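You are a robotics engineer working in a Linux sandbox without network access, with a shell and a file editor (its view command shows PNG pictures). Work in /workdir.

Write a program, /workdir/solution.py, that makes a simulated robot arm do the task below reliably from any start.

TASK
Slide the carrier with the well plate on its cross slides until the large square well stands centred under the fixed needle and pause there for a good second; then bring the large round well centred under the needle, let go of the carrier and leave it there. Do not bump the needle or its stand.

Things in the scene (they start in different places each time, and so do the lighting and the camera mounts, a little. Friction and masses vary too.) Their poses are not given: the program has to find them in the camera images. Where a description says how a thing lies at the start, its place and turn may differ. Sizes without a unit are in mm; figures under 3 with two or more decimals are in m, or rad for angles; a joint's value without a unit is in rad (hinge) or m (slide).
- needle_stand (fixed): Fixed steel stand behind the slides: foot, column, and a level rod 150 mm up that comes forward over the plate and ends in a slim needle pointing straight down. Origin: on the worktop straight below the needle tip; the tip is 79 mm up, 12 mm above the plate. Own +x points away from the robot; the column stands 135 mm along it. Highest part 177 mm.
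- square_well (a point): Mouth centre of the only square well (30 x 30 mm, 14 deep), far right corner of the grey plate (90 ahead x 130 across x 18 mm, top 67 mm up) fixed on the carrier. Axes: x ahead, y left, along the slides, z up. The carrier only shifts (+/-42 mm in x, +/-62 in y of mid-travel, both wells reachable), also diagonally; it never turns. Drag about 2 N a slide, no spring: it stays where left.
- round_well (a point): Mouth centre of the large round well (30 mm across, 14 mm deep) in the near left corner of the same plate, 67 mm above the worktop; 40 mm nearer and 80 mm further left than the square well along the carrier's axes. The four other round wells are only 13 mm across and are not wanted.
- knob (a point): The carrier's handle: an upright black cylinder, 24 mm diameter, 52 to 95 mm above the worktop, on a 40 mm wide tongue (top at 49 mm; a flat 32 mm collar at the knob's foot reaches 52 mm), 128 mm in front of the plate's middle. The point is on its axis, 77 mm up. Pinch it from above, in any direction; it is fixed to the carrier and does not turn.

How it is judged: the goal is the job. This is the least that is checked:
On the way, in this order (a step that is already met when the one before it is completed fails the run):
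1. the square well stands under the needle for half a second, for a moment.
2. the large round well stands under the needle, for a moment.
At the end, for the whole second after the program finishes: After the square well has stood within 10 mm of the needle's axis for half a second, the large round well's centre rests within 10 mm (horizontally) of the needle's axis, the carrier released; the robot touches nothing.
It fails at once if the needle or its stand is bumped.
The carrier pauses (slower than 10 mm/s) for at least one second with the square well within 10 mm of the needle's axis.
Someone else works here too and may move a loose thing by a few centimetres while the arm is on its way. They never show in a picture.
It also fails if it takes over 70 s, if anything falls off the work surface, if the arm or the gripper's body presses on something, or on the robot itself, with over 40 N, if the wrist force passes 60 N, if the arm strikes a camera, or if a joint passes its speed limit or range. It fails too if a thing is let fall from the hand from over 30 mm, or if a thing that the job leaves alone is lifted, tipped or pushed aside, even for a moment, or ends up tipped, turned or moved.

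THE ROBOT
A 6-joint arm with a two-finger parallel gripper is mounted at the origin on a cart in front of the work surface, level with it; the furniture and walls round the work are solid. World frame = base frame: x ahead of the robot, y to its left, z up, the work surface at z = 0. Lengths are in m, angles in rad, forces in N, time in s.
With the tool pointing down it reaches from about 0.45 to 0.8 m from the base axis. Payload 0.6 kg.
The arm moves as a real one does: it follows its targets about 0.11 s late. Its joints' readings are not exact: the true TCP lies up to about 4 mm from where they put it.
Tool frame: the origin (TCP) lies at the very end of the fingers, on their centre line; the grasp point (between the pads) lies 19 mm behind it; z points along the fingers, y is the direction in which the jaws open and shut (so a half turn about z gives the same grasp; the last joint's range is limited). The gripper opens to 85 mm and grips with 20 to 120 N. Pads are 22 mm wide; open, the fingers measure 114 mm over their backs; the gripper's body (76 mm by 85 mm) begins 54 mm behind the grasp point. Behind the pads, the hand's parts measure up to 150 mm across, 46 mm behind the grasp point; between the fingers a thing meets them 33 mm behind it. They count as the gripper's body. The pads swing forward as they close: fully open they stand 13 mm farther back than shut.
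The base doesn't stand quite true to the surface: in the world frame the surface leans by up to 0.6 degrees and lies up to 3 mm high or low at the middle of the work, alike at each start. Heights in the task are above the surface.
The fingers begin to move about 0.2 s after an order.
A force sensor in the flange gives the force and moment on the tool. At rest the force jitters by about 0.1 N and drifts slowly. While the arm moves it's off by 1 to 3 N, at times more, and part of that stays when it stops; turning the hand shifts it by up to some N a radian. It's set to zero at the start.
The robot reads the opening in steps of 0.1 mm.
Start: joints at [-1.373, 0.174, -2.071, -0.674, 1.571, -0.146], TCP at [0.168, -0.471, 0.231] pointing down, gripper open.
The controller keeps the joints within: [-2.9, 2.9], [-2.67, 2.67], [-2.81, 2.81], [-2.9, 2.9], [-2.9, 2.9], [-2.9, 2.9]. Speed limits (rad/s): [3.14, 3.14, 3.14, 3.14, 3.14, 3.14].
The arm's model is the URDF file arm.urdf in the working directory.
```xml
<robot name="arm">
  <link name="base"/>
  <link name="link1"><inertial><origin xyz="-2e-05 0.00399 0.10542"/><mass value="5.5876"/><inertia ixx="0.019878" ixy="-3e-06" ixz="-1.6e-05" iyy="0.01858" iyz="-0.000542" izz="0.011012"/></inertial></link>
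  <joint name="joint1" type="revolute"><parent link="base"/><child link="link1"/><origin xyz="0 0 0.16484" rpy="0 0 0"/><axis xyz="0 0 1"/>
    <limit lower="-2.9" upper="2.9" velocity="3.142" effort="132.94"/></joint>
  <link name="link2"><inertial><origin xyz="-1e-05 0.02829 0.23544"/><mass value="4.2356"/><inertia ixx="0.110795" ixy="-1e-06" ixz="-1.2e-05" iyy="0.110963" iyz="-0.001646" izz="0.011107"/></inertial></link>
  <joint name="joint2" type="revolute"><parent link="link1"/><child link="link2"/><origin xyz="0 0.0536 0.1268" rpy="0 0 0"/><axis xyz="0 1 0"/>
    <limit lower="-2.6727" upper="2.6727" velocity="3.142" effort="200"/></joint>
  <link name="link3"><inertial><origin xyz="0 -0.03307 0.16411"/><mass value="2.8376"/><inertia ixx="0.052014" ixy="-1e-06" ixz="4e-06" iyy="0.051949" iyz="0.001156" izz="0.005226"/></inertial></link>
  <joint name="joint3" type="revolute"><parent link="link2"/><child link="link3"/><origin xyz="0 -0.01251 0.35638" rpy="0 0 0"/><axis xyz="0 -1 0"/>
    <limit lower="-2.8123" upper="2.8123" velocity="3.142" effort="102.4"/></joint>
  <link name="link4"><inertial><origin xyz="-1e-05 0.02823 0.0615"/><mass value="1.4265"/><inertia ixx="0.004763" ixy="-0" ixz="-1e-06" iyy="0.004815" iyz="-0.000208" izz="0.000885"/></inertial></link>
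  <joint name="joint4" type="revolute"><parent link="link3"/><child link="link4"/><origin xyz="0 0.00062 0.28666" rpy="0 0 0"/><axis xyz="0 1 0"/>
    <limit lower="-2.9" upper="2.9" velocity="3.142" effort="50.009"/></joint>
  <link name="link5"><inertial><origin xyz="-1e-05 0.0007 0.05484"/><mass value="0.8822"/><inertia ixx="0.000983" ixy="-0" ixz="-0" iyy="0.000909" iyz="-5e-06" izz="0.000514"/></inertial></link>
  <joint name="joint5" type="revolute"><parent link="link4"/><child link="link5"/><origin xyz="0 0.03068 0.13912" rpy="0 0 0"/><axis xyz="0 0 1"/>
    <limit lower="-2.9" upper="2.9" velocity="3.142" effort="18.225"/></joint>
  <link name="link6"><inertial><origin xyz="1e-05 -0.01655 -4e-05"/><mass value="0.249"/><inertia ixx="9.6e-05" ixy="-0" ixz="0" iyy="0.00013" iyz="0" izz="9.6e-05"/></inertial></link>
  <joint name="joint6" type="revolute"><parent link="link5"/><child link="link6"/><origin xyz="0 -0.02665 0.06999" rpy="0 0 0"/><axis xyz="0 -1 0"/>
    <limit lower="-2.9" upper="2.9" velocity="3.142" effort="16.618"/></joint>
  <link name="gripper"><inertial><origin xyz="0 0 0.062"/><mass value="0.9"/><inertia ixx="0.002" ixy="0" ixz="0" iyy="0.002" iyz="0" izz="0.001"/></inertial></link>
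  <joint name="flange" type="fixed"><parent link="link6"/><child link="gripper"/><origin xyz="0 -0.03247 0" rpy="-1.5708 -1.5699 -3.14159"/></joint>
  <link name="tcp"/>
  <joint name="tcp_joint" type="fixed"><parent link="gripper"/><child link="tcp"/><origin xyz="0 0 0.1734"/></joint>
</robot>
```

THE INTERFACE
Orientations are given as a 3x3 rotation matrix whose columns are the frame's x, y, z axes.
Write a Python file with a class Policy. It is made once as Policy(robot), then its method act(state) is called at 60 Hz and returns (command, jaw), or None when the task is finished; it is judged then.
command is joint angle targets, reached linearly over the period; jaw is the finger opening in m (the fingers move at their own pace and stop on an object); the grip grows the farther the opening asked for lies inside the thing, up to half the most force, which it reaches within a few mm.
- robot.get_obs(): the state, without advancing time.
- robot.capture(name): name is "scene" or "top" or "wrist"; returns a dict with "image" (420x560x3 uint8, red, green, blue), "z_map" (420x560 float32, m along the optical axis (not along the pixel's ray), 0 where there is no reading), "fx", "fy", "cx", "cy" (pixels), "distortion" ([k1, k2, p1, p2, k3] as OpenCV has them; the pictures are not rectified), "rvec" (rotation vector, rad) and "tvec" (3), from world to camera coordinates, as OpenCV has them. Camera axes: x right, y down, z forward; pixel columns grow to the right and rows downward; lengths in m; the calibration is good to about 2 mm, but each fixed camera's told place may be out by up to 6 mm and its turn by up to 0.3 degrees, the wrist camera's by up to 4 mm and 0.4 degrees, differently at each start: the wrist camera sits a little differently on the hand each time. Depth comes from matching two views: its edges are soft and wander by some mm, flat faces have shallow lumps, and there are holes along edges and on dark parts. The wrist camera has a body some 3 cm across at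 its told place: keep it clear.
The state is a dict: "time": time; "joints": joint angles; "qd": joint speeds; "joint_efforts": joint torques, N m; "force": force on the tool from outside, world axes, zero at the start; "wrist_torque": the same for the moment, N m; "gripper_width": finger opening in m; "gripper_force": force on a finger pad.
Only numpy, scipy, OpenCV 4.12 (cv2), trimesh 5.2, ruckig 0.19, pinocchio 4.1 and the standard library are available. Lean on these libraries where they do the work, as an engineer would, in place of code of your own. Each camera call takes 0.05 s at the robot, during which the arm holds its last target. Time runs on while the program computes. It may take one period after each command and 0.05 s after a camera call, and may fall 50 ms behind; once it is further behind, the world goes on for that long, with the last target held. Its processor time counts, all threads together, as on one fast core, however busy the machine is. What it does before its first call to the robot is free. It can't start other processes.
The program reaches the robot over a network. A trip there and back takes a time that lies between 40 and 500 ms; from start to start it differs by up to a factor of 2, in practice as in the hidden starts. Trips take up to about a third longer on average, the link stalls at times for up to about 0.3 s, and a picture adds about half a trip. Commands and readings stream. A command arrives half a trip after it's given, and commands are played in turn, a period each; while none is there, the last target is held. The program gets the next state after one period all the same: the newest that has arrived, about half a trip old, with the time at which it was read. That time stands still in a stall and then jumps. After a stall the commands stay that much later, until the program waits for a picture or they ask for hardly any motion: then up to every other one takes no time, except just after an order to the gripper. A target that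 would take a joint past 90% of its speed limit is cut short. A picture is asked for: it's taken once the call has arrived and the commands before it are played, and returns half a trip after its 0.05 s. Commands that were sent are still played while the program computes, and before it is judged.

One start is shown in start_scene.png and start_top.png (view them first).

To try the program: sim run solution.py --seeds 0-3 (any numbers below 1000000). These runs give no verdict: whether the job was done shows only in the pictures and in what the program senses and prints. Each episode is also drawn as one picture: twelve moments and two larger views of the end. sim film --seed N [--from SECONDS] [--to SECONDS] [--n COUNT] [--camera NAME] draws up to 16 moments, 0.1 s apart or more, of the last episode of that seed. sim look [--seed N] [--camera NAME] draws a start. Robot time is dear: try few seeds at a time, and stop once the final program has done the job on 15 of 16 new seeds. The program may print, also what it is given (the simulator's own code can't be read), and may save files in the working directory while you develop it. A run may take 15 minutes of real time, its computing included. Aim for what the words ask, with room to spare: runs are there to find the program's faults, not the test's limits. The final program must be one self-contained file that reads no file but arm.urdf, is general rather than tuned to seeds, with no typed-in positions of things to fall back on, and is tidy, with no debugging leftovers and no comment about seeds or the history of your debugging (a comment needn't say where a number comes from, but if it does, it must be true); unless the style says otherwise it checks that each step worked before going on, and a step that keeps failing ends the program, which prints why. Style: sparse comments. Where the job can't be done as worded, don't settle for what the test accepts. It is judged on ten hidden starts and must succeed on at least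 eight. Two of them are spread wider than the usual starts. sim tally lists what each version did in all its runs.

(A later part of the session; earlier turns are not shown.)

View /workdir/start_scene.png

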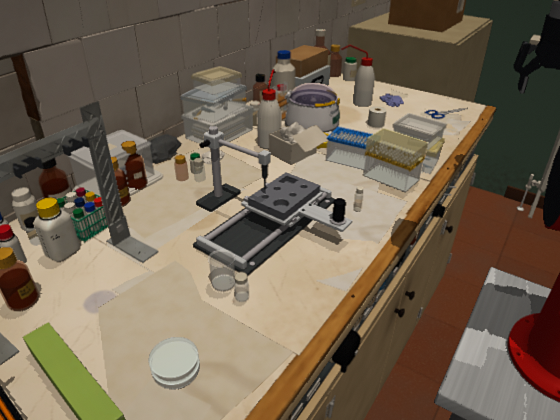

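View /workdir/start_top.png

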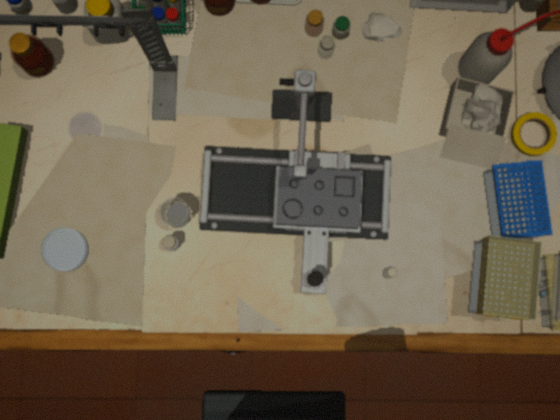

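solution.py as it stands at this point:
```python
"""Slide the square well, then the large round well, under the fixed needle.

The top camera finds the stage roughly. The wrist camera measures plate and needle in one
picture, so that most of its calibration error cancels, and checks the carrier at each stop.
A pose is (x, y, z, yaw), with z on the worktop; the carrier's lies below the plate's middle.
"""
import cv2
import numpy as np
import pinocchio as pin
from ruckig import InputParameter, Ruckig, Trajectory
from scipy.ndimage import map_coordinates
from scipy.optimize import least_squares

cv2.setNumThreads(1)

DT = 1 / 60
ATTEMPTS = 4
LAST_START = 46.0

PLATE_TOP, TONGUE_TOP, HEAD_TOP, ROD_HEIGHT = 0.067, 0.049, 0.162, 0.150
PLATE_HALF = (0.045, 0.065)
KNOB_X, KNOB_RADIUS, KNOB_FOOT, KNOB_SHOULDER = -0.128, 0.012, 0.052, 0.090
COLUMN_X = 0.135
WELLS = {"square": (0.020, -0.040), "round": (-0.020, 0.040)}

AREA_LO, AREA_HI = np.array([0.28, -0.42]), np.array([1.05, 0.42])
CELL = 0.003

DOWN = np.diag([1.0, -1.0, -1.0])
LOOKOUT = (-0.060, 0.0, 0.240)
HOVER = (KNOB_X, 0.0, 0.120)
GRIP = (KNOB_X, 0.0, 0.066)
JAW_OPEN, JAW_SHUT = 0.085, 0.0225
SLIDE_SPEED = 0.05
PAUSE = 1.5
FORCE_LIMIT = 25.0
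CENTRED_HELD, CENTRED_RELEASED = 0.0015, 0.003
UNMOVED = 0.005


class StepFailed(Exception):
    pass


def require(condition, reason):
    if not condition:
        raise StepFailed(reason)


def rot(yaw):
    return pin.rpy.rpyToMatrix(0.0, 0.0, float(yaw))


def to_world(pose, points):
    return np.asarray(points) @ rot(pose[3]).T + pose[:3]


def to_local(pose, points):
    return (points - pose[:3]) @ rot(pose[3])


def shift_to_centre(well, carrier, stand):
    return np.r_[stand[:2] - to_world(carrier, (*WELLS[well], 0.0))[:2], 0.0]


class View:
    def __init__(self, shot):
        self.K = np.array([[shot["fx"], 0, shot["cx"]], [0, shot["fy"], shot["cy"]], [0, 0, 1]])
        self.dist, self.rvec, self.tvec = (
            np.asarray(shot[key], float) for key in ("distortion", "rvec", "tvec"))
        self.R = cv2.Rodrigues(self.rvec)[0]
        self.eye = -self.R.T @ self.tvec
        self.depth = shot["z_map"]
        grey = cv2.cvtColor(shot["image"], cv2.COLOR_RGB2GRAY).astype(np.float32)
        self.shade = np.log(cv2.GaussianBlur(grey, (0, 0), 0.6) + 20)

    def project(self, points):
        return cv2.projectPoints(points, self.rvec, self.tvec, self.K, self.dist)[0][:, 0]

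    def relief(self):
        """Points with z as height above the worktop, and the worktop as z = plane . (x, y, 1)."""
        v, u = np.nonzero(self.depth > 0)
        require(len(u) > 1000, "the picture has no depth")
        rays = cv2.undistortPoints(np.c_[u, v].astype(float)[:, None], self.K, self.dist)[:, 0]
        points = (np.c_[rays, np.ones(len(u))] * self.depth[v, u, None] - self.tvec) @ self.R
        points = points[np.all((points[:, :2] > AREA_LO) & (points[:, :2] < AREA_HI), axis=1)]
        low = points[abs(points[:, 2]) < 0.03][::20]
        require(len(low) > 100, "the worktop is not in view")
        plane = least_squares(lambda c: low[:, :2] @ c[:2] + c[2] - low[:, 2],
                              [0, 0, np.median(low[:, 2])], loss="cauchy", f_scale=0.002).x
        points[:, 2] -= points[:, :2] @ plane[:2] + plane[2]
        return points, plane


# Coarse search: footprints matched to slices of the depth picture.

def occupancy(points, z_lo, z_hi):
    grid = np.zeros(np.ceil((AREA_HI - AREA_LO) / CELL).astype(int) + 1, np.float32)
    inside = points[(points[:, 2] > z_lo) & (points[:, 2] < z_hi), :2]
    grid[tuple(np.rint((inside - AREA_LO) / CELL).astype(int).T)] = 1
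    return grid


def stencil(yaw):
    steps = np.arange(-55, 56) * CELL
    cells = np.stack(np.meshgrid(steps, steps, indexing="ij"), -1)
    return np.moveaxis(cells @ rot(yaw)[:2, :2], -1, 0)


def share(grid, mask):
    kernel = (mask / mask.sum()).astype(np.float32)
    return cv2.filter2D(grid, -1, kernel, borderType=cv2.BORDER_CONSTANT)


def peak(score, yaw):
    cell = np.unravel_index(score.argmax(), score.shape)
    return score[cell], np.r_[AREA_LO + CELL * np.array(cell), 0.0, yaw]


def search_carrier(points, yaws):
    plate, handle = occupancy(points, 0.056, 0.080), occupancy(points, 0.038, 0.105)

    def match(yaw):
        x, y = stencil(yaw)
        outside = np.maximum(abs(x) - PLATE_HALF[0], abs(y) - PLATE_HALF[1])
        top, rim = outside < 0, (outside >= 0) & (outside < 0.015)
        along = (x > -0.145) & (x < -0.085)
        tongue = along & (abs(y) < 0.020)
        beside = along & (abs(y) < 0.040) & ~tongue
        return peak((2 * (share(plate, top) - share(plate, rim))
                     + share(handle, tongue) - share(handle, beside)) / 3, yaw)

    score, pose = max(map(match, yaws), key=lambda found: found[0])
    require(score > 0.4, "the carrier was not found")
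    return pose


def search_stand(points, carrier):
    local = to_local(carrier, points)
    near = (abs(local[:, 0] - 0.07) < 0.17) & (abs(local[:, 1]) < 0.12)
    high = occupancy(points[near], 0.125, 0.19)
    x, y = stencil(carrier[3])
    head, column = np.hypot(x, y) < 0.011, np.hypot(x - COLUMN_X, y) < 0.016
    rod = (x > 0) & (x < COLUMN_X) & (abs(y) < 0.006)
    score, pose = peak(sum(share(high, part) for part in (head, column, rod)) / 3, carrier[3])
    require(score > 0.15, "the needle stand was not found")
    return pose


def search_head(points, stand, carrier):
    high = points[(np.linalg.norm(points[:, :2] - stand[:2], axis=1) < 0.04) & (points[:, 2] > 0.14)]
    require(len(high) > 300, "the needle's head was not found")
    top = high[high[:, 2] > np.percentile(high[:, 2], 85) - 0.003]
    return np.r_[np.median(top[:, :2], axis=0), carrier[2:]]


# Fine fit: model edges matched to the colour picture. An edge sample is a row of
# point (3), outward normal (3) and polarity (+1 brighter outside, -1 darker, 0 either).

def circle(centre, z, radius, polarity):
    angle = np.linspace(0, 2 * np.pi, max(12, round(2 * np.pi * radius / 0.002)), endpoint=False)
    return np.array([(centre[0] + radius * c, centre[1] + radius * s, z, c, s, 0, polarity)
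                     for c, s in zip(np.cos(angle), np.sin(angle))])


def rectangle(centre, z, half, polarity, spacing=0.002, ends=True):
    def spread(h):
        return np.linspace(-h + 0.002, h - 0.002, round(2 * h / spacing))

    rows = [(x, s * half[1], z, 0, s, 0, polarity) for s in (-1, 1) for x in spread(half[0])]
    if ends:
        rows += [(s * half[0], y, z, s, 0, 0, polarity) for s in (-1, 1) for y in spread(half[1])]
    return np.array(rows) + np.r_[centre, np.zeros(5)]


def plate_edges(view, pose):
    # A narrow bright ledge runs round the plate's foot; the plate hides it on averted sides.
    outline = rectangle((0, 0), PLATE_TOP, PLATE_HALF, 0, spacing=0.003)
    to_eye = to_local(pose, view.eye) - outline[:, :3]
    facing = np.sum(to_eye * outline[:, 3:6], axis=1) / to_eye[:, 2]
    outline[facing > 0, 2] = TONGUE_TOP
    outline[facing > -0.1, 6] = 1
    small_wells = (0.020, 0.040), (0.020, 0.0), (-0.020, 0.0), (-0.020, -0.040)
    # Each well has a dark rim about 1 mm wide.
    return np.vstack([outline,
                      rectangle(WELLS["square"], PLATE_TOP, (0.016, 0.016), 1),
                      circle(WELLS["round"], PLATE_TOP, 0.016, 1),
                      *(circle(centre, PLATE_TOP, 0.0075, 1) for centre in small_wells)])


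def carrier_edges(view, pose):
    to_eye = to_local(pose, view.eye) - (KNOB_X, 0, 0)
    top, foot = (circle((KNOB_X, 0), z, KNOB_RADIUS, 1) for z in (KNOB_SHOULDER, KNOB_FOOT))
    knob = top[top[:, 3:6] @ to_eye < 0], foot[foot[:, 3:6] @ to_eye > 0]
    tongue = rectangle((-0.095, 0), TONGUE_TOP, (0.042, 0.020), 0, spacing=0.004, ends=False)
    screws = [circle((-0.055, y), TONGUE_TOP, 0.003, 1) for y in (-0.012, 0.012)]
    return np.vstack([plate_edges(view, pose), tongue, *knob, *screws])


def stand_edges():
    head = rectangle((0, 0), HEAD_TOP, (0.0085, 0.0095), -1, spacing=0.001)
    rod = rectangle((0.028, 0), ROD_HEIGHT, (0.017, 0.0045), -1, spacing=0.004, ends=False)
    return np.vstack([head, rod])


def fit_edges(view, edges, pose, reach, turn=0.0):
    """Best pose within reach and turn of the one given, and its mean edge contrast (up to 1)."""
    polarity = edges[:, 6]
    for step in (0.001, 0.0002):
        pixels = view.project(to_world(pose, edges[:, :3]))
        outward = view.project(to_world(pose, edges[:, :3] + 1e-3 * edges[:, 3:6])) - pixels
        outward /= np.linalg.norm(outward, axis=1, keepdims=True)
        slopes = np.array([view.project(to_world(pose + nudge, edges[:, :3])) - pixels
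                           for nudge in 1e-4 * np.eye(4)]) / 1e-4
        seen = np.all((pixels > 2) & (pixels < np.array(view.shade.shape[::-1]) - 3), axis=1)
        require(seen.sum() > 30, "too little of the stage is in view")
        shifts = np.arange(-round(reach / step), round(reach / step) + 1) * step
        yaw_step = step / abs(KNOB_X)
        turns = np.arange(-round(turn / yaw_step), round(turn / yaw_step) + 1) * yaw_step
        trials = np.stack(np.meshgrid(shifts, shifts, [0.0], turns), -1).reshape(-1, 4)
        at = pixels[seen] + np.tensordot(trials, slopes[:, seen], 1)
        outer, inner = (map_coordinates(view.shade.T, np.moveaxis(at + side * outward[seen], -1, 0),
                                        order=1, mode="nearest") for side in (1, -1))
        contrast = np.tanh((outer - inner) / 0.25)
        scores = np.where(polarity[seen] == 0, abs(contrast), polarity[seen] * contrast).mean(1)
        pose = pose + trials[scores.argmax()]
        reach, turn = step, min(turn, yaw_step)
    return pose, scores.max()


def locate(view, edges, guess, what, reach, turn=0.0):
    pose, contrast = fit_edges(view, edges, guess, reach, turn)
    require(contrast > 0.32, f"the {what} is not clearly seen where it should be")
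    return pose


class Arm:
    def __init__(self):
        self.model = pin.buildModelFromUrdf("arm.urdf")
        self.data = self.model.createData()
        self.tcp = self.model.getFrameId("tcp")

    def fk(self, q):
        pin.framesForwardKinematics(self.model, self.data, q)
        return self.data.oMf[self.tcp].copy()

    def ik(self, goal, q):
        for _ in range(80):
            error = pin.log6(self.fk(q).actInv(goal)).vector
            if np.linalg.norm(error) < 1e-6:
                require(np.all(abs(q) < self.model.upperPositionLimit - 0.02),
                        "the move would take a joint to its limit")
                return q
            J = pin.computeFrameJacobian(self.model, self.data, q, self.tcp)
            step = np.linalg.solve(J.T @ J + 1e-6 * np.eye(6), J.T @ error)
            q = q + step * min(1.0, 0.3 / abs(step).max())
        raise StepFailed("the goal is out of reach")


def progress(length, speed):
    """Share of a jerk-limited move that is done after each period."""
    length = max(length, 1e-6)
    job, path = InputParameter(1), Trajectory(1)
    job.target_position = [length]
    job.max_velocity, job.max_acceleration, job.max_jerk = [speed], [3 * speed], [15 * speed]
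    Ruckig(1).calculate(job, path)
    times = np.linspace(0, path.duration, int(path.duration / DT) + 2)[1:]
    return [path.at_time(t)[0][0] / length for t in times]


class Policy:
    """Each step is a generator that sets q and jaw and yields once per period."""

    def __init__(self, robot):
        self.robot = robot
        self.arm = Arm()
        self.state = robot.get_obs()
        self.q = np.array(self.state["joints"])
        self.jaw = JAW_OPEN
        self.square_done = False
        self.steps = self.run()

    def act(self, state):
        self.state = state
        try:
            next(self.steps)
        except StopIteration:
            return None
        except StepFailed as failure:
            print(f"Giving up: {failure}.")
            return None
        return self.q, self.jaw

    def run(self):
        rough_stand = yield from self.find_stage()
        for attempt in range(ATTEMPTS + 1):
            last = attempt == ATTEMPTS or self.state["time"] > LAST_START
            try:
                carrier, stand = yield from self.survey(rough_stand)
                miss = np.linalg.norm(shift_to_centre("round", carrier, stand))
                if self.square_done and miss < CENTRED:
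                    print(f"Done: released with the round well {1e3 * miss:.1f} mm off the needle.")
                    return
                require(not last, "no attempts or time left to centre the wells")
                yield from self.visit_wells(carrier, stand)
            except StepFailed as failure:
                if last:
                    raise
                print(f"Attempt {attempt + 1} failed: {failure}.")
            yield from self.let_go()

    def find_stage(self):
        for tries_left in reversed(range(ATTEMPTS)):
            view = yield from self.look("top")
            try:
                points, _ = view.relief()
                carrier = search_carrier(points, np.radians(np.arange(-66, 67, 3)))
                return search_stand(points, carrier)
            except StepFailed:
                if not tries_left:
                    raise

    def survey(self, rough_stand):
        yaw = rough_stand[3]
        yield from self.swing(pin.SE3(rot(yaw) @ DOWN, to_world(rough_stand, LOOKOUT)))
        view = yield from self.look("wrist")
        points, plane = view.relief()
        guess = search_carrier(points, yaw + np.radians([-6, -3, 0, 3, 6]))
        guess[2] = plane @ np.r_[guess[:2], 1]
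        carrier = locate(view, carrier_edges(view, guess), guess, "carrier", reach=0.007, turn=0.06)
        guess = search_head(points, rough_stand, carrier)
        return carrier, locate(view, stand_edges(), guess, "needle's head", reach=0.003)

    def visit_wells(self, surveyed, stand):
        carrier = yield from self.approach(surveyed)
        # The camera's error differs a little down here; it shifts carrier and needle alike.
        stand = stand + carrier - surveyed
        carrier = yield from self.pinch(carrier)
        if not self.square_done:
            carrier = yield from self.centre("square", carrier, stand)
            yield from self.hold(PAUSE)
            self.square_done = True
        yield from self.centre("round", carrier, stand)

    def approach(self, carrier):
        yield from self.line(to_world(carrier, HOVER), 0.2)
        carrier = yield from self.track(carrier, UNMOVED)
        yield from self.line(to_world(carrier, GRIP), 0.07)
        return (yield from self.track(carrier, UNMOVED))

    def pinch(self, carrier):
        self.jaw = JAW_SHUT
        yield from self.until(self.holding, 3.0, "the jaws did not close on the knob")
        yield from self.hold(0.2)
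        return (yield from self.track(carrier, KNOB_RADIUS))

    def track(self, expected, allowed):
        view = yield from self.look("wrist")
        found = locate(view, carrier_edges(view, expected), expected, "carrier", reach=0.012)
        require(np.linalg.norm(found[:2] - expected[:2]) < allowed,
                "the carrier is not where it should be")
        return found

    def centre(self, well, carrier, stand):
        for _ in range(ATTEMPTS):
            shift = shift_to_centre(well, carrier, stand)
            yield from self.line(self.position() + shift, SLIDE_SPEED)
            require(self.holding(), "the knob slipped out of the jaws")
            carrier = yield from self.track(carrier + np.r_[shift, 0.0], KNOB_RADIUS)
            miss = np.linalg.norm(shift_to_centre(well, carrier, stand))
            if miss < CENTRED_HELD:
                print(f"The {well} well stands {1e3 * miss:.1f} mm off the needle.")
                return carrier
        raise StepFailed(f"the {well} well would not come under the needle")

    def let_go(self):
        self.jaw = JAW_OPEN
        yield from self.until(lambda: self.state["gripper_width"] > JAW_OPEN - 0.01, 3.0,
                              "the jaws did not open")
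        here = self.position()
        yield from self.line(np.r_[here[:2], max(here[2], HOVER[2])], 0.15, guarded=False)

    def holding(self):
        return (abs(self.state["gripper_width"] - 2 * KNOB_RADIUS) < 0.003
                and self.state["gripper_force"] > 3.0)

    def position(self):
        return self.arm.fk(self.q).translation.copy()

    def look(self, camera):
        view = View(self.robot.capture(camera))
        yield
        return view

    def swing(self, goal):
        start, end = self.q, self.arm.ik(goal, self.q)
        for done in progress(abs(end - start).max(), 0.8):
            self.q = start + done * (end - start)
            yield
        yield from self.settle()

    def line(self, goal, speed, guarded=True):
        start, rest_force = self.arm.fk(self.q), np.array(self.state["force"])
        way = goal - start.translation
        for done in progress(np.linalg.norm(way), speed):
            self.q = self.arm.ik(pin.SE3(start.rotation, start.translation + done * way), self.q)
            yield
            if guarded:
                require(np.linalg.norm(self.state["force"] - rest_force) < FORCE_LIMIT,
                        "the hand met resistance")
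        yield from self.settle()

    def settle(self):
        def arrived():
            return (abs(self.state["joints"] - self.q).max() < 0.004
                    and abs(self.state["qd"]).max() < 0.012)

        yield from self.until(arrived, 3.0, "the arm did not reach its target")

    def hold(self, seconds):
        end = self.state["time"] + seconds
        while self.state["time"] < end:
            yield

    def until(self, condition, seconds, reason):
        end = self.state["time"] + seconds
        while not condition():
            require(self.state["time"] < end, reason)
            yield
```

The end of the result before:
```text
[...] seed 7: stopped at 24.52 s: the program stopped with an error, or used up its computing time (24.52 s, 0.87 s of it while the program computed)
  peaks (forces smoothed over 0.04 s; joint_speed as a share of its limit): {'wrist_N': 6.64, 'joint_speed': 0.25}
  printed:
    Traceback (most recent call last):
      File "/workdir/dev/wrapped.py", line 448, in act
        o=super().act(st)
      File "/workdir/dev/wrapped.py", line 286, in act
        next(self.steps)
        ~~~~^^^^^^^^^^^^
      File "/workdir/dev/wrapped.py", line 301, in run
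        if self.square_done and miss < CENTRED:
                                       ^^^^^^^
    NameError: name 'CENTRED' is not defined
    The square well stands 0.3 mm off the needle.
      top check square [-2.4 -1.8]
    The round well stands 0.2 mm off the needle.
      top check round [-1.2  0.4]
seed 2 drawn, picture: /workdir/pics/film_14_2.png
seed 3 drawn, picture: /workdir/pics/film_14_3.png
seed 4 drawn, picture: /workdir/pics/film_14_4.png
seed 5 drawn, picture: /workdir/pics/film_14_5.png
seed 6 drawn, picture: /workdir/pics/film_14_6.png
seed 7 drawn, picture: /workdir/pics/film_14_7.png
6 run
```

```bash
cd /workdir; sed -i 's/miss < CENTRED:/miss < CENTRED_RELEASED:/' solution.py
cat > dev/lint.py <<'E'
import ast,builtins
t=ast.parse(open('solution.py').read());st=set();ld=set();at=set();al=set()
for n in ast.walk(t):
    if isinstance(n,ast.Name):(ld if isinstance(n.ctx,ast.Load) else st).add(n.id)
    if isinstance(n,(ast.FunctionDef,ast.ClassDef)):st.add(n.name);at.add(n.name)
    if isinstance(n,ast.arg):st.add(n.arg)
    if isinstance(n,ast.alias):st.add(n.asname or n.name)
    if isinstance(n,ast.ExceptHandler) and n.name:st.add(n.name)
    if isinstance(n,ast.Attribute):
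        if isinstance(n.ctx,ast.Load): al.add((n.attr,isinstance(n.value,ast.Name) and n.value.id=='self'))
        else: at.add(n.attr)
print('undefined',ld-st-set(dir(builtins)),{a for a,s in al if s}-at,'unused',st-ld-{a for a,_ in al})
E
python3 dev/lint.py
cat > dev/fault_tail.py <<'E'

_P2=Policy
class Policy(_P2):
    n=0;dropped=False
    def survey(s,r):
        c,n=yield from super().survey(r)
        s.n+=1
        if s.n==1: c=c+np.r_[rot(c[3])@[-0.03,0,0],0]
        return c,n
    def centre(s,well,c,n):
        if well=='round' and not s.dropped:
            s.dropped=True
            g=super().centre(well,c,n)
            for _ in range(50):
                next(g);yield
            raise StepFailed('injected loss of grip')
        return (yield from super().centre(well,c,n))
    def run(s):
        yield from super().run()
        for r in (0.42,0.38,0.365,0.352):
            yield from s.line(np.array([r,0,0.135]),0.1)
            yield from s.hold(0.4)
            q=s.state['joints'];print(r,q.round(2),(q-s.q).round(4),(s.state['joint_efforts']-pin.computeGeneralizedGravity(s.arm.model,s.arm.data,q)).round(1))
E
cat solution.py dev/wrap_tail.py dev/fault_tail.py > dev/faulty.py; sim run dev/faulty.py --seeds 2
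```

```text
undefined set() set() unused {'_', '__init__', 'Policy', 'act'}
seed 2: ran (48.98 s, 1.73 s of it while the program computed)
  peaks (forces smoothed over 0.04 s; joint_speed as a share of its limit): {'wrist_N': 6.99, 'joint_speed': 0.27}
  printed:
    Attempt 1 failed: the carrier is not clearly seen where it should be.
    The square well stands 0.4 mm off the needle.
      top check square [-1.6  1.2]
    Attempt 2 failed: injected loss of grip.
    The round well stands 0.6 mm off the needle.
      top check round [-1.4  1.2]
    Done: released with the round well 0.5 mm off the needle.
    0.42 [-0.17  0.28 -2.48 -1.19  1.57 -0.02] [-0.     -0.0001  0.0002 -0.      0.      0.    ] [ 1.3  2.7 -1.4 -0.6 -0.1  0.2]
    0.38 [-0.19  0.21 -2.61 -1.26  1.57 -0.04] [-0.      0.0001  0.0001 -0.      0.0001  0.    ] [-1.3 -2.6 -1.4 -0.6 -0.2 -0.2]
    0.365 [-0.2   0.19 -2.66 -1.28  1.57 -0.04] [ 0.     -0.0001  0.0001 -0.     -0.0001  0.    ] [-1.2 -2.1 -1.4 -0.6 -0.1 -0.2]
    0.352 [-0.21  0.16 -2.7  -1.3   1.57 -0.05] [-0.     -0.      0.0001 -0.     -0.     -0.    ] [-1.2 -2.2 -1.4 -0.6 -0.  -0.2]
    |t@0.0 |w@3.3 0.67(-0.2,-2.4) 0.78(-0.4,0.2) |w@5.9 0.25(-9.4,1.4) |w@8.2 0.67(2.8,-2.4) 0.79(-0.4,0.0) |w@10.7 0.86(0.0,0.2) |w@12.8 0.78(0.2,0.0) |w@14.4 0.73(0.0,-1.2) |w@17.6 0.69(-0.2,-0.4) |t@18.1 0.70(-5.0,0.8) 0.52(1.6,-1.2) |w@25.0 0.74(2.2,-2.4) 0.69(-0.4,0.0) |w@27.6 0.81(0.0,0.4) |w@29.9 0.74(0.4,0.0) |w@31.5 0.67(-0.2,-1.2) |w@34.1 0.70(0.2,-0.6) |t@34.5 0.83(-4.8,0.2) 0.44(1.4,-1.2) |w@39.0 0.68(2.4,0.0) 0.76(-0.4,0.2)
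    dev/r_5518_13481.pkl stand [ 0.589 -0.057  0.    -0.157] min r 0.352 j3 -2.70 grip 33
seed 2 drawn, picture: /workdir/pics/film_15_2.png
1 run
```

```bash
cd /workdir; sed -n '1,40p;268,440p' solution.py; sim run solution.py --seeds 100-103
```

```text
"""Slide the square well, then the large round well, under the fixed needle.

The top camera finds the stage roughly. The wrist camera measures plate and needle in one
picture, so that most of its calibration error cancels, and checks the carrier at each stop.
A pose is (x, y, z, yaw), with z on the worktop; the carrier's lies below the plate's middle.
"""
import cv2
import numpy as np
import pinocchio as pin
from ruckig import InputParameter, Ruckig, Trajectory
from scipy.ndimage import map_coordinates
from scipy.optimize import least_squares

cv2.setNumThreads(1)

DT = 1 / 60
ATTEMPTS = 4
LAST_START = 46.0

PLATE_TOP, TONGUE_TOP, HEAD_TOP, ROD_HEIGHT = 0.067, 0.049, 0.162, 0.150
PLATE_HALF = (0.045, 0.065)
KNOB_X, KNOB_RADIUS, KNOB_FOOT, KNOB_SHOULDER = -0.128, 0.012, 0.052, 0.090
COLUMN_X = 0.135
WELLS = {"square": (0.020, -0.040), "round": (-0.020, 0.040)}

AREA_LO, AREA_HI = np.array([0.28, -0.42]), np.array([1.05, 0.42])
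CELL = 0.003

DOWN = np.diag([1.0, -1.0, -1.0])
LOOKOUT = (-0.060, 0.0, 0.240)
HOVER = (KNOB_X, 0.0, 0.120)
GRIP = (KNOB_X, 0.0, 0.066)
JAW_OPEN, JAW_SHUT = 0.085, 0.0225
SLIDE_SPEED = 0.05
PAUSE = 1.5
FORCE_LIMIT = 25.0
CENTRED_HELD, CENTRED_RELEASED = 0.0015, 0.003
UNMOVED = 0.005


    return [path.at_time(t)[0][0] / length for t in times]


class Policy:
    """Each step is a generator that sets q and jaw and yields once per period."""

    def __init__(self, robot):
        self.robot = robot
        self.arm = Arm()
        self.state = robot.get_obs()
        self.q = np.array(self.state["joints"])
        self.jaw = JAW_OPEN
        self.square_done = False
        self.steps = self.run()

    def act(self, state):
        self.state = state
        try:
            next(self.steps)
        except StopIteration:
            return None
        except StepFailed as failure:
            print(f"Giving up: {failure}.")
            return None
        return self.q, self.jaw

    def run(self):
        rough_stand = yield from self.find_stage()
        for attempt in range(ATTEMPTS + 1):
            last = attempt == ATTEMPTS or self.state["time"] > LAST_START
            try:
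                carrier, stand = yield from self.survey(rough_stand)
                miss = np.linalg.norm(shift_to_centre("round", carrier, stand))
                if self.square_done and miss < CENTRED_RELEASED:
                    print(f"Done: released with the round well {1e3 * miss:.1f} mm off the needle.")
                    return
                require(not last, "no attempts or time left to centre the wells")
                yield from self.visit_wells(carrier, stand)
            except StepFailed as failure:
                if last:
                    raise
                print(f"Attempt {attempt + 1} failed: {failure}.")
            yield from self.let_go()

    def find_stage(self):
        for tries_left in reversed(range(ATTEMPTS)):
            view = yield from self.look("top")
            try:
                points, _ = view.relief()
                carrier = search_carrier(points, np.radians(np.arange(-66, 67, 3)))
                return search_stand(points, carrier)
            except StepFailed:
                if not tries_left:
                    raise

    def survey(self, rough_stand):
        yaw = rough_stand[3]
        yield from self.swing(pin.SE3(rot(yaw) @ DOWN, to_world(rough_stand, LOOKOUT)))
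        view = yield from self.look("wrist")
        points, plane = view.relief()
        guess = search_carrier(points, yaw + np.radians([-6, -3, 0, 3, 6]))
        guess[2] = plane @ np.r_[guess[:2], 1]
        carrier = locate(view, carrier_edges(view, guess), guess, "carrier", reach=0.007, turn=0.06)
        guess = search_head(points, rough_stand, carrier)
        return carrier, locate(view, stand_edges(), guess, "needle's head", reach=0.003)

    def visit_wells(self, surveyed, stand):
        carrier = yield from self.approach(surveyed)
        # The camera's error differs a little down here; it shifts carrier and needle alike.
        stand = stand + carrier - surveyed
        carrier = yield from self.pinch(carrier)
        if not self.square_done:
            carrier = yield from self.centre("square", carrier, stand)
            yield from self.hold(PAUSE)
            self.square_done = True
        yield from self.centre("round", carrier, stand)

    def approach(self, carrier):
        yield from self.line(to_world(carrier, HOVER), 0.2)
        carrier = yield from self.track(carrier, UNMOVED)
        yield from self.line(to_world(carrier, GRIP), 0.07)
        return (yield from self.track(carrier, UNMOVED))

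    def pinch(self, carrier):
        self.jaw = JAW_SHUT
        yield from self.until(self.holding, 3.0, "the jaws did not close on the knob")
        yield from self.hold(0.2)
        return (yield from self.track(carrier, KNOB_RADIUS))

    def track(self, expected, allowed):
        view = yield from self.look("wrist")
        found = locate(view, carrier_edges(view, expected), expected, "carrier", reach=0.012)
        require(np.linalg.norm(found[:2] - expected[:2]) < allowed,
                "the carrier is not where it should be")
        return found

    def centre(self, well, carrier, stand):
        for _ in range(ATTEMPTS):
            shift = shift_to_centre(well, carrier, stand)
            yield from self.line(self.position() + shift, SLIDE_SPEED)
            require(self.holding(), "the knob slipped out of the jaws")
            carrier = yield from self.track(carrier + np.r_[shift, 0.0], KNOB_RADIUS)
            miss = np.linalg.norm(shift_to_centre(well, carrier, stand))
            if miss < CENTRED_HELD:
                print(f"The {well} well stands {1e3 * miss:.1f} mm off the needle.")
                return carrier
        raise StepFailed(f"the {well} well would not come under the needle")

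    def let_go(self):
        self.jaw = JAW_OPEN
        yield from self.until(lambda: self.state["gripper_width"] > JAW_OPEN - 0.01, 3.0,
                              "the jaws did not open")
        here = self.position()
        yield from self.line(np.r_[here[:2], max(here[2], HOVER[2])], 0.15, guarded=False)

    def holding(self):
        return (abs(self.state["gripper_width"] - 2 * KNOB_RADIUS) < 0.003
                and self.state["gripper_force"] > 3.0)

    def position(self):
        return self.arm.fk(self.q).translation.copy()

    def look(self, camera):
        view = View(self.robot.capture(camera))
        yield
        return view

    def swing(self, goal):
        start, end = self.q, self.arm.ik(goal, self.q)
        for done in progress(abs(end - start).max(), 0.8):
            self.q = start + done * (end - start)
            yield
        yield from self.settle()

    def line(self, goal, speed, guarded=True):
        start, rest_force = self.arm.fk(self.q), np.array(self.state["force"])
        way = goal - start.translation
        for done in progress(np.linalg.norm(way), speed):
            self.q = self.arm.ik(pin.SE3(start.rotation, start.translation + done * way), self.q)
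            yield
            if guarded:
                require(np.linalg.norm(self.state["force"] - rest_force) < FORCE_LIMIT,
                        "the hand met resistance")
        yield from self.settle()

    def settle(self):
        def arrived():
            return (abs(self.state["joints"] - self.q).max() < 0.004
                    and abs(self.state["qd"]).max() < 0.012)

        yield from self.until(arrived, 3.0, "the arm did not reach its target")

    def hold(self, seconds):
        end = self.state["time"] + seconds
        while self.state["time"] < end:
            yield

    def until(self, condition, seconds, reason):
        end = self.state["time"] + seconds
        while not condition():
            require(self.state["time"] < end, reason)
            yield
seed 100: ran (24.76 s, 1.1 s of it while the program computed)
  peaks (forces smoothed over 0.04 s; joint_speed as a share of its limit): {'wrist_N': 7.37, 'joint_speed': 0.26}
  printed:
    The square well stands 0.2 mm off the needle.
    The round well stands 0.2 mm off the needle.
    Done: released with the round well 0.6 mm off the needle.
seed 101: ran (22.16 s, 1.23 s of it while the program computed)
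  peaks (forces smoothed over 0.04 s; joint_speed as a share of its limit): {'wrist_N': 5.56, 'joint_speed': 0.25}
  printed:
    The square well stands 0.3 mm off the needle.
    The round well stands 0.2 mm off the needle.
    Done: released with the round well 0.8 mm off the needle.
seed 102: ran (23.32 s, 1.17 s of it while the program computed)
  peaks (forces smoothed over 0.04 s; joint_speed as a share of its limit): {'wrist_N': 7.36, 'joint_speed': 0.26}
  printed:
    The square well stands 0.2 mm off the needle.
    The round well stands 0.4 mm off the needle.
    Done: released with the round well 0.6 mm off the needle.
seed 103: ran (22.01 s, 1.19 s of it while the program computed)
  peaks (forces smoothed over 0.04 s; joint_speed as a share of its limit): {'wrist_N': 6.06, 'joint_speed': 0.26}
  printed:
    The square well stands 0.4 mm off the needle.
    The round well stands 0.4 mm off the needle.
    Done: released with the round well 0.3 mm off the needle.
seed 100 drawn, picture: /workdir/pics/film_19_100.png
seed 101 drawn, picture: /workdir/pics/film_19_101.png
seed 102 drawn, picture: /workdir/pics/film_19_102.png
seed 103 drawn, picture: /workdir/pics/film_19_103.png
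4 run
```

```bash
cd /workdir; sim run solution.py --seeds 104-115 | grep -v 'printed:'; python3 - <<'E'
import cv2,glob,numpy as np
ims=[]
for s in range(100,116):
    a=cv2.imread(sorted(glob.glob(f'pics/film_*_{s}.png'))[-1])[675:,:600]
    a=cv2.resize(a,(480,360),interpolation=cv2.INTER_AREA);cv2.putText(a,str(s),(5,40),0,.8,(0,0,255),2);ims.append(a)
cv2.imwrite('dev/a.png',np.vstack([np.hstack(ims[i:i+4]) for i in range(0,16,4)]))
E
sim tally
```

View /workdir/dev/a.png

```text
seed 104: ran (21.94 s, 1.13 s of it while the program computed)
  peaks (forces smoothed over 0.04 s; joint_speed as a share of its limit): {'wrist_N': 3.63, 'joint_speed': 0.26}
    The square well stands 0.2 mm off the needle.
    The round well stands 0.2 mm off the needle.
    Done: released with the round well 0.8 mm off the needle.
seed 105: ran (24.9 s, 1.18 s of it while the program computed)
  peaks (forces smoothed over 0.04 s; joint_speed as a share of its limit): {'wrist_N': 9.09, 'joint_speed': 0.26}
    The square well stands 0.2 mm off the needle.
    The round well stands 0.0 mm off the needle.
    Done: released with the round well 0.4 mm off the needle.
seed 106: ran (23.61 s, 1.14 s of it while the program computed)
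  peaks (forces smoothed over 0.04 s; joint_speed as a share of its limit): {'wrist_N': 8.49, 'joint_speed': 0.25}
    The square well stands 0.4 mm off the needle.
    The round well stands 0.7 mm off the needle.
    Done: released with the round well 0.8 mm off the needle.
seed 107: ran (24.6 s, 1.1 s of it while the program computed)
  peaks (forces smoothed over 0.04 s; joint_speed as a share of its limit): {'wrist_N': 5.21, 'joint_speed': 0.28}
    The square well stands 0.6 mm off the needle.
    The round well stands 0.3 mm off the needle.
    Done: released with the round well 0.6 mm off the needle.
seed 108: ran (22.02 s, 1.18 s of it while the program computed)
  peaks (forces smoothed over 0.04 s; joint_speed as a share of its limit): {'wrist_N': 5.66, 'joint_speed': 0.3}
    The square well stands 0.4 mm off the needle.
    The round well stands 0.2 mm off the needle.
    Done: released with the round well 0.2 mm off the needle.
seed 109: ran (25.4 s, 1.07 s of it while the program computed)
  peaks (forces smoothed over 0.04 s; joint_speed as a share of its limit): {'wrist_N': 7.88, 'joint_speed': 0.26}
    The square well stands 0.8 mm off the needle.
    The round well stands 0.0 mm off the needle.
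    Done: released with the round well 0.7 mm off the needle.
seed 110: ran (24.46 s, 1.15 s of it while the program computed)
  peaks (forces smoothed over 0.04 s; joint_speed as a share of its limit): {'wrist_N': 5.47, 'joint_speed': 0.25}
    The square well stands 0.3 mm off the needle.
    The round well stands 0.3 mm off the needle.
    Done: released with the round well 0.6 mm off the needle.
seed 111: ran (25.68 s, 1.11 s of it while the program computed)
  peaks (forces smoothed over 0.04 s; joint_speed as a share of its limit): {'wrist_N': 8.69, 'joint_speed': 0.26}
    The square well stands 0.4 mm off the needle.
    The round well stands 0.2 mm off the needle.
    Done: released with the round well 0.8 mm off the needle.
seed 112: ran (24.4 s, 1.13 s of it while the program computed)
  peaks (forces smoothed over 0.04 s; joint_speed as a share of its limit): {'wrist_N': 8.07, 'joint_speed': 0.27}
    The square well stands 0.2 mm off the needle.
    The round well stands 0.2 mm off the needle.
    Done: released with the round well 0.6 mm off the needle.
seed 113: ran (23.12 s, 1.23 s of it while the program computed)
  peaks (forces smoothed over 0.04 s; joint_speed as a share of its limit): {'wrist_N': 5.81, 'joint_speed': 0.26}
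    The square well stands 0.4 mm off the needle.
    The round well stands 0.2 mm off the needle.
    Done: released with the round well 0.2 mm off the needle.
seed 114: ran (22.83 s, 1.06 s of it while the program computed)
  peaks (forces smoothed over 0.04 s; joint_speed as a share of its limit): {'wrist_N': 6.89, 'joint_speed': 0.26}
    The square well stands 0.6 mm off the needle.
    The round well stands 0.4 mm off the needle.
    Done: released with the round well 0.5 mm off the needle.
seed 115: ran (24.51 s, 1.12 s of it while the program computed)
  peaks (forces smoothed over 0.04 s; joint_speed as a share of its limit): {'wrist_N': 4.44, 'joint_speed': 0.27}
    The square well stands 0.2 mm off the needle.
    The round well stands 0.2 mm off the needle.
    Done: released with the round well 0.1 mm off the needle.
seed 104 drawn, picture: /workdir/pics/film_31_104.png
seed 105 drawn, picture: /workdir/pics/film_31_105.png
seed 106 drawn, picture: /workdir/pics/film_31_106.png
seed 107 drawn, picture: /workdir/pics/film_31_107.png
seed 108 drawn, picture: /workdir/pics/film_31_108.png
seed 109 drawn, picture: /workdir/pics/film_31_109.png
seed 110 drawn, picture: /workdir/pics/film_31_110.png
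seed 111 drawn, picture: /workdir/pics/film_31_111.png
seed 112 drawn, picture: /workdir/pics/film_31_112.png
seed 113 drawn, picture: /workdir/pics/film_31_113.png
seed 114 drawn, picture: /workdir/pics/film_31_114.png
seed 115 drawn, picture: /workdir/pics/film_31_115.png
12 run
version 1, dev/grab.py: 4 runs, on seeds 0-3; peak wrist force 0 N, highest fall 0 mm, largest shift of a thing to be left alone 0 mm
version 2, dev/collect.py: 2 runs, on seeds 1-2; peak wrist force 2 N, highest fall 0 mm, largest shift of a thing to be left alone 0 mm
version 3, dev/wrapped.py: 2 runs, on seeds 0-1; peak wrist force 10 N, highest fall 0 mm, largest shift of a thing to be left alone 0 mm
version 4, dev/wrapped.py: 6 runs, on seeds 2-7; peak wrist force 8 N, highest fall 0 mm, largest shift of a thing to be left alone 0 mm
version 5, dev/faulty.py: 1 runs, on seeds 2; peak wrist force 7 N, highest fall 0 mm, largest shift of a thing to be left alone 0 mm
version 6, solution.py as it stands: 16 runs, on seeds 100-115; peak wrist force 9 N, highest fall 0 mm, largest shift of a thing to be left alone 0 mm
```

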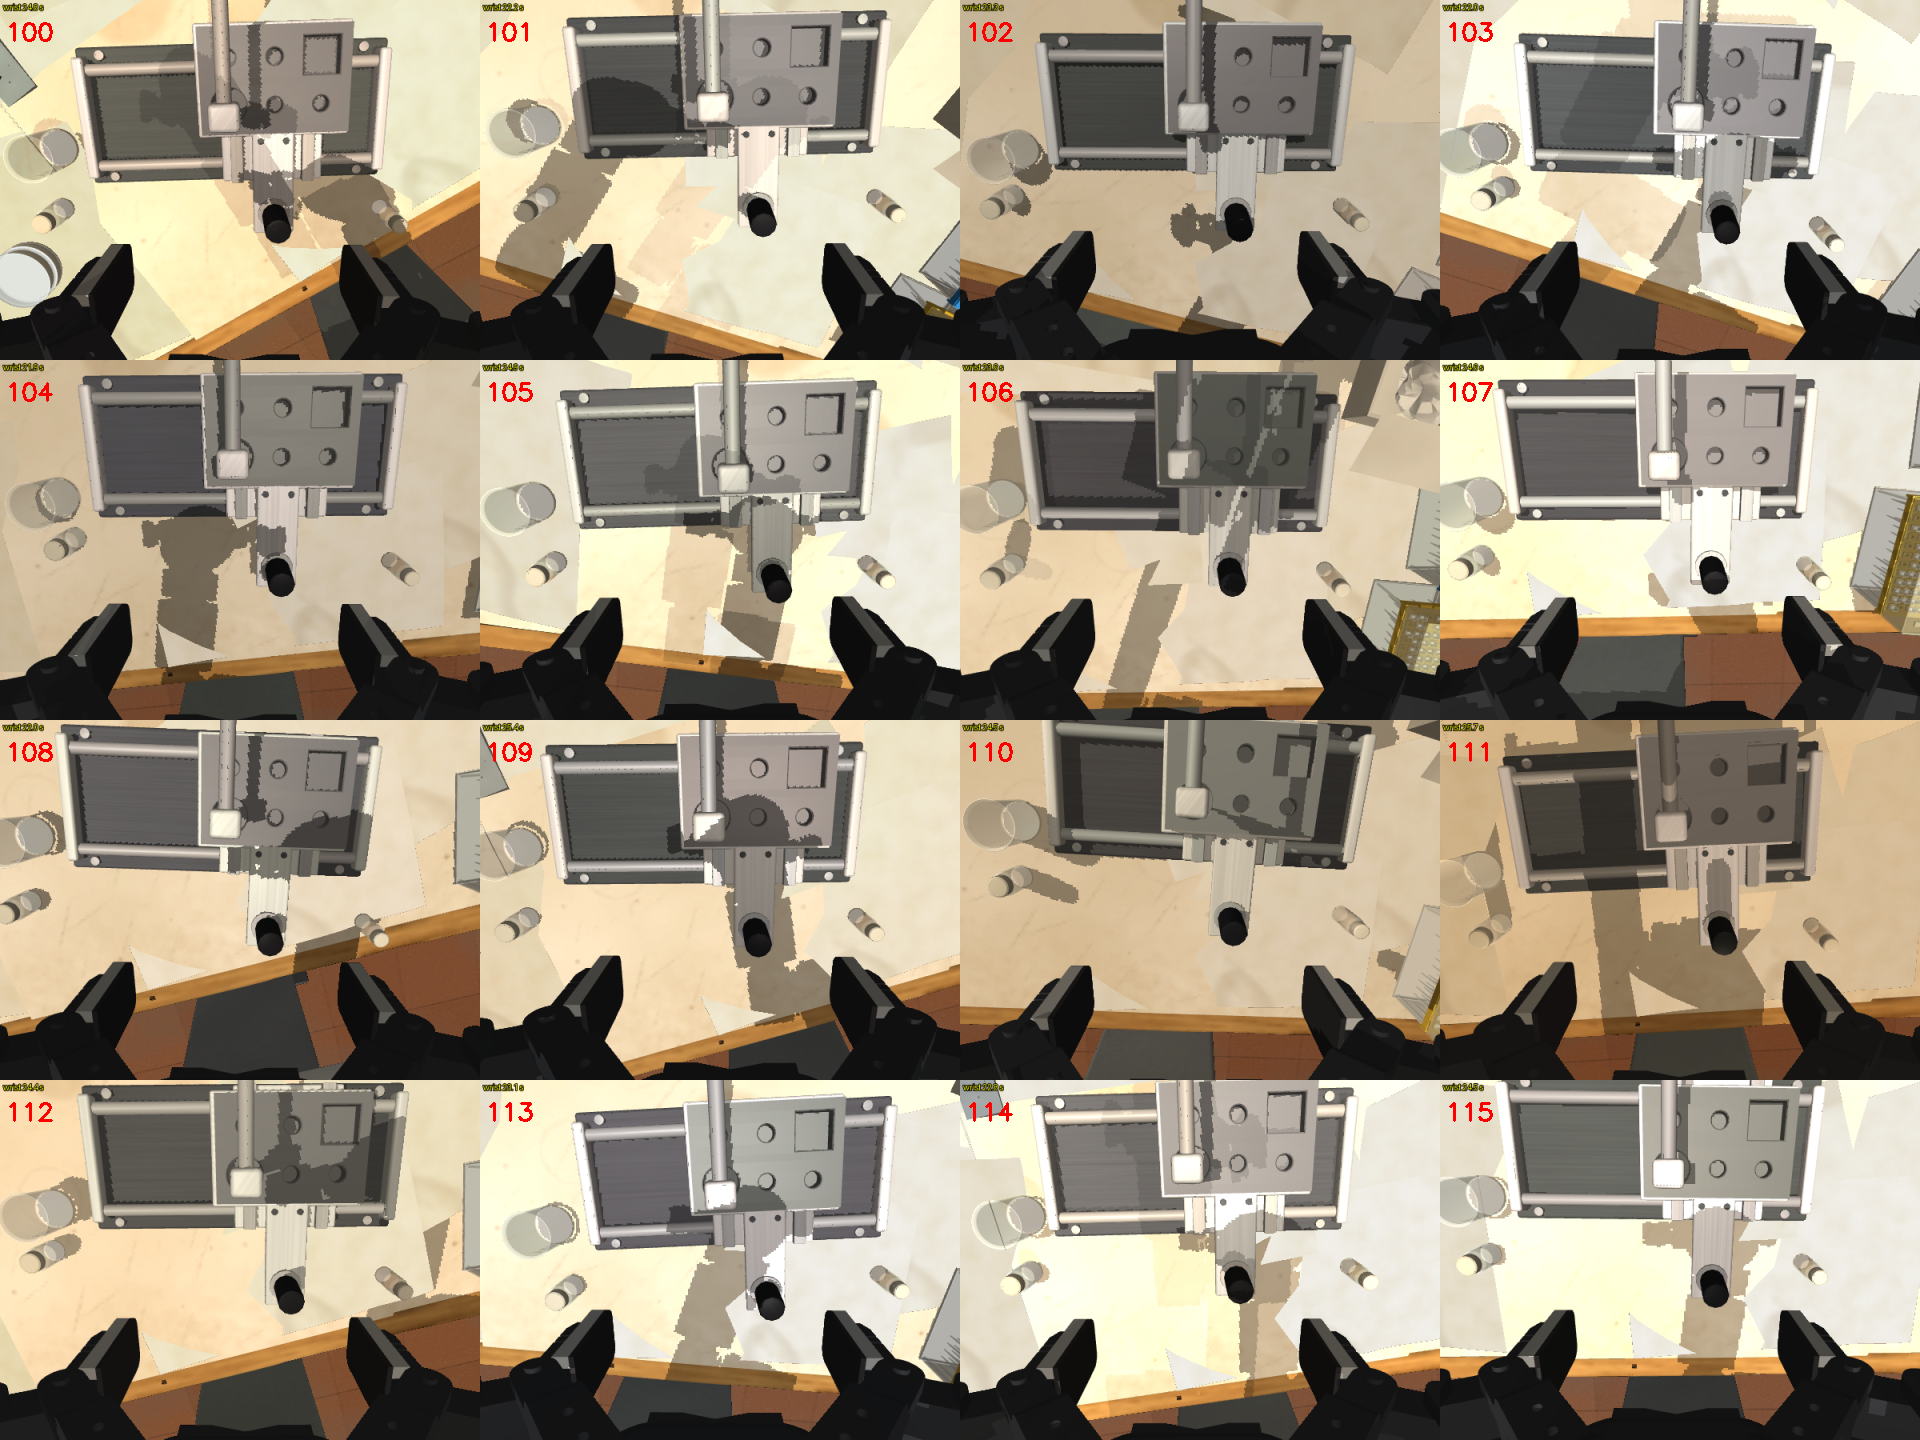

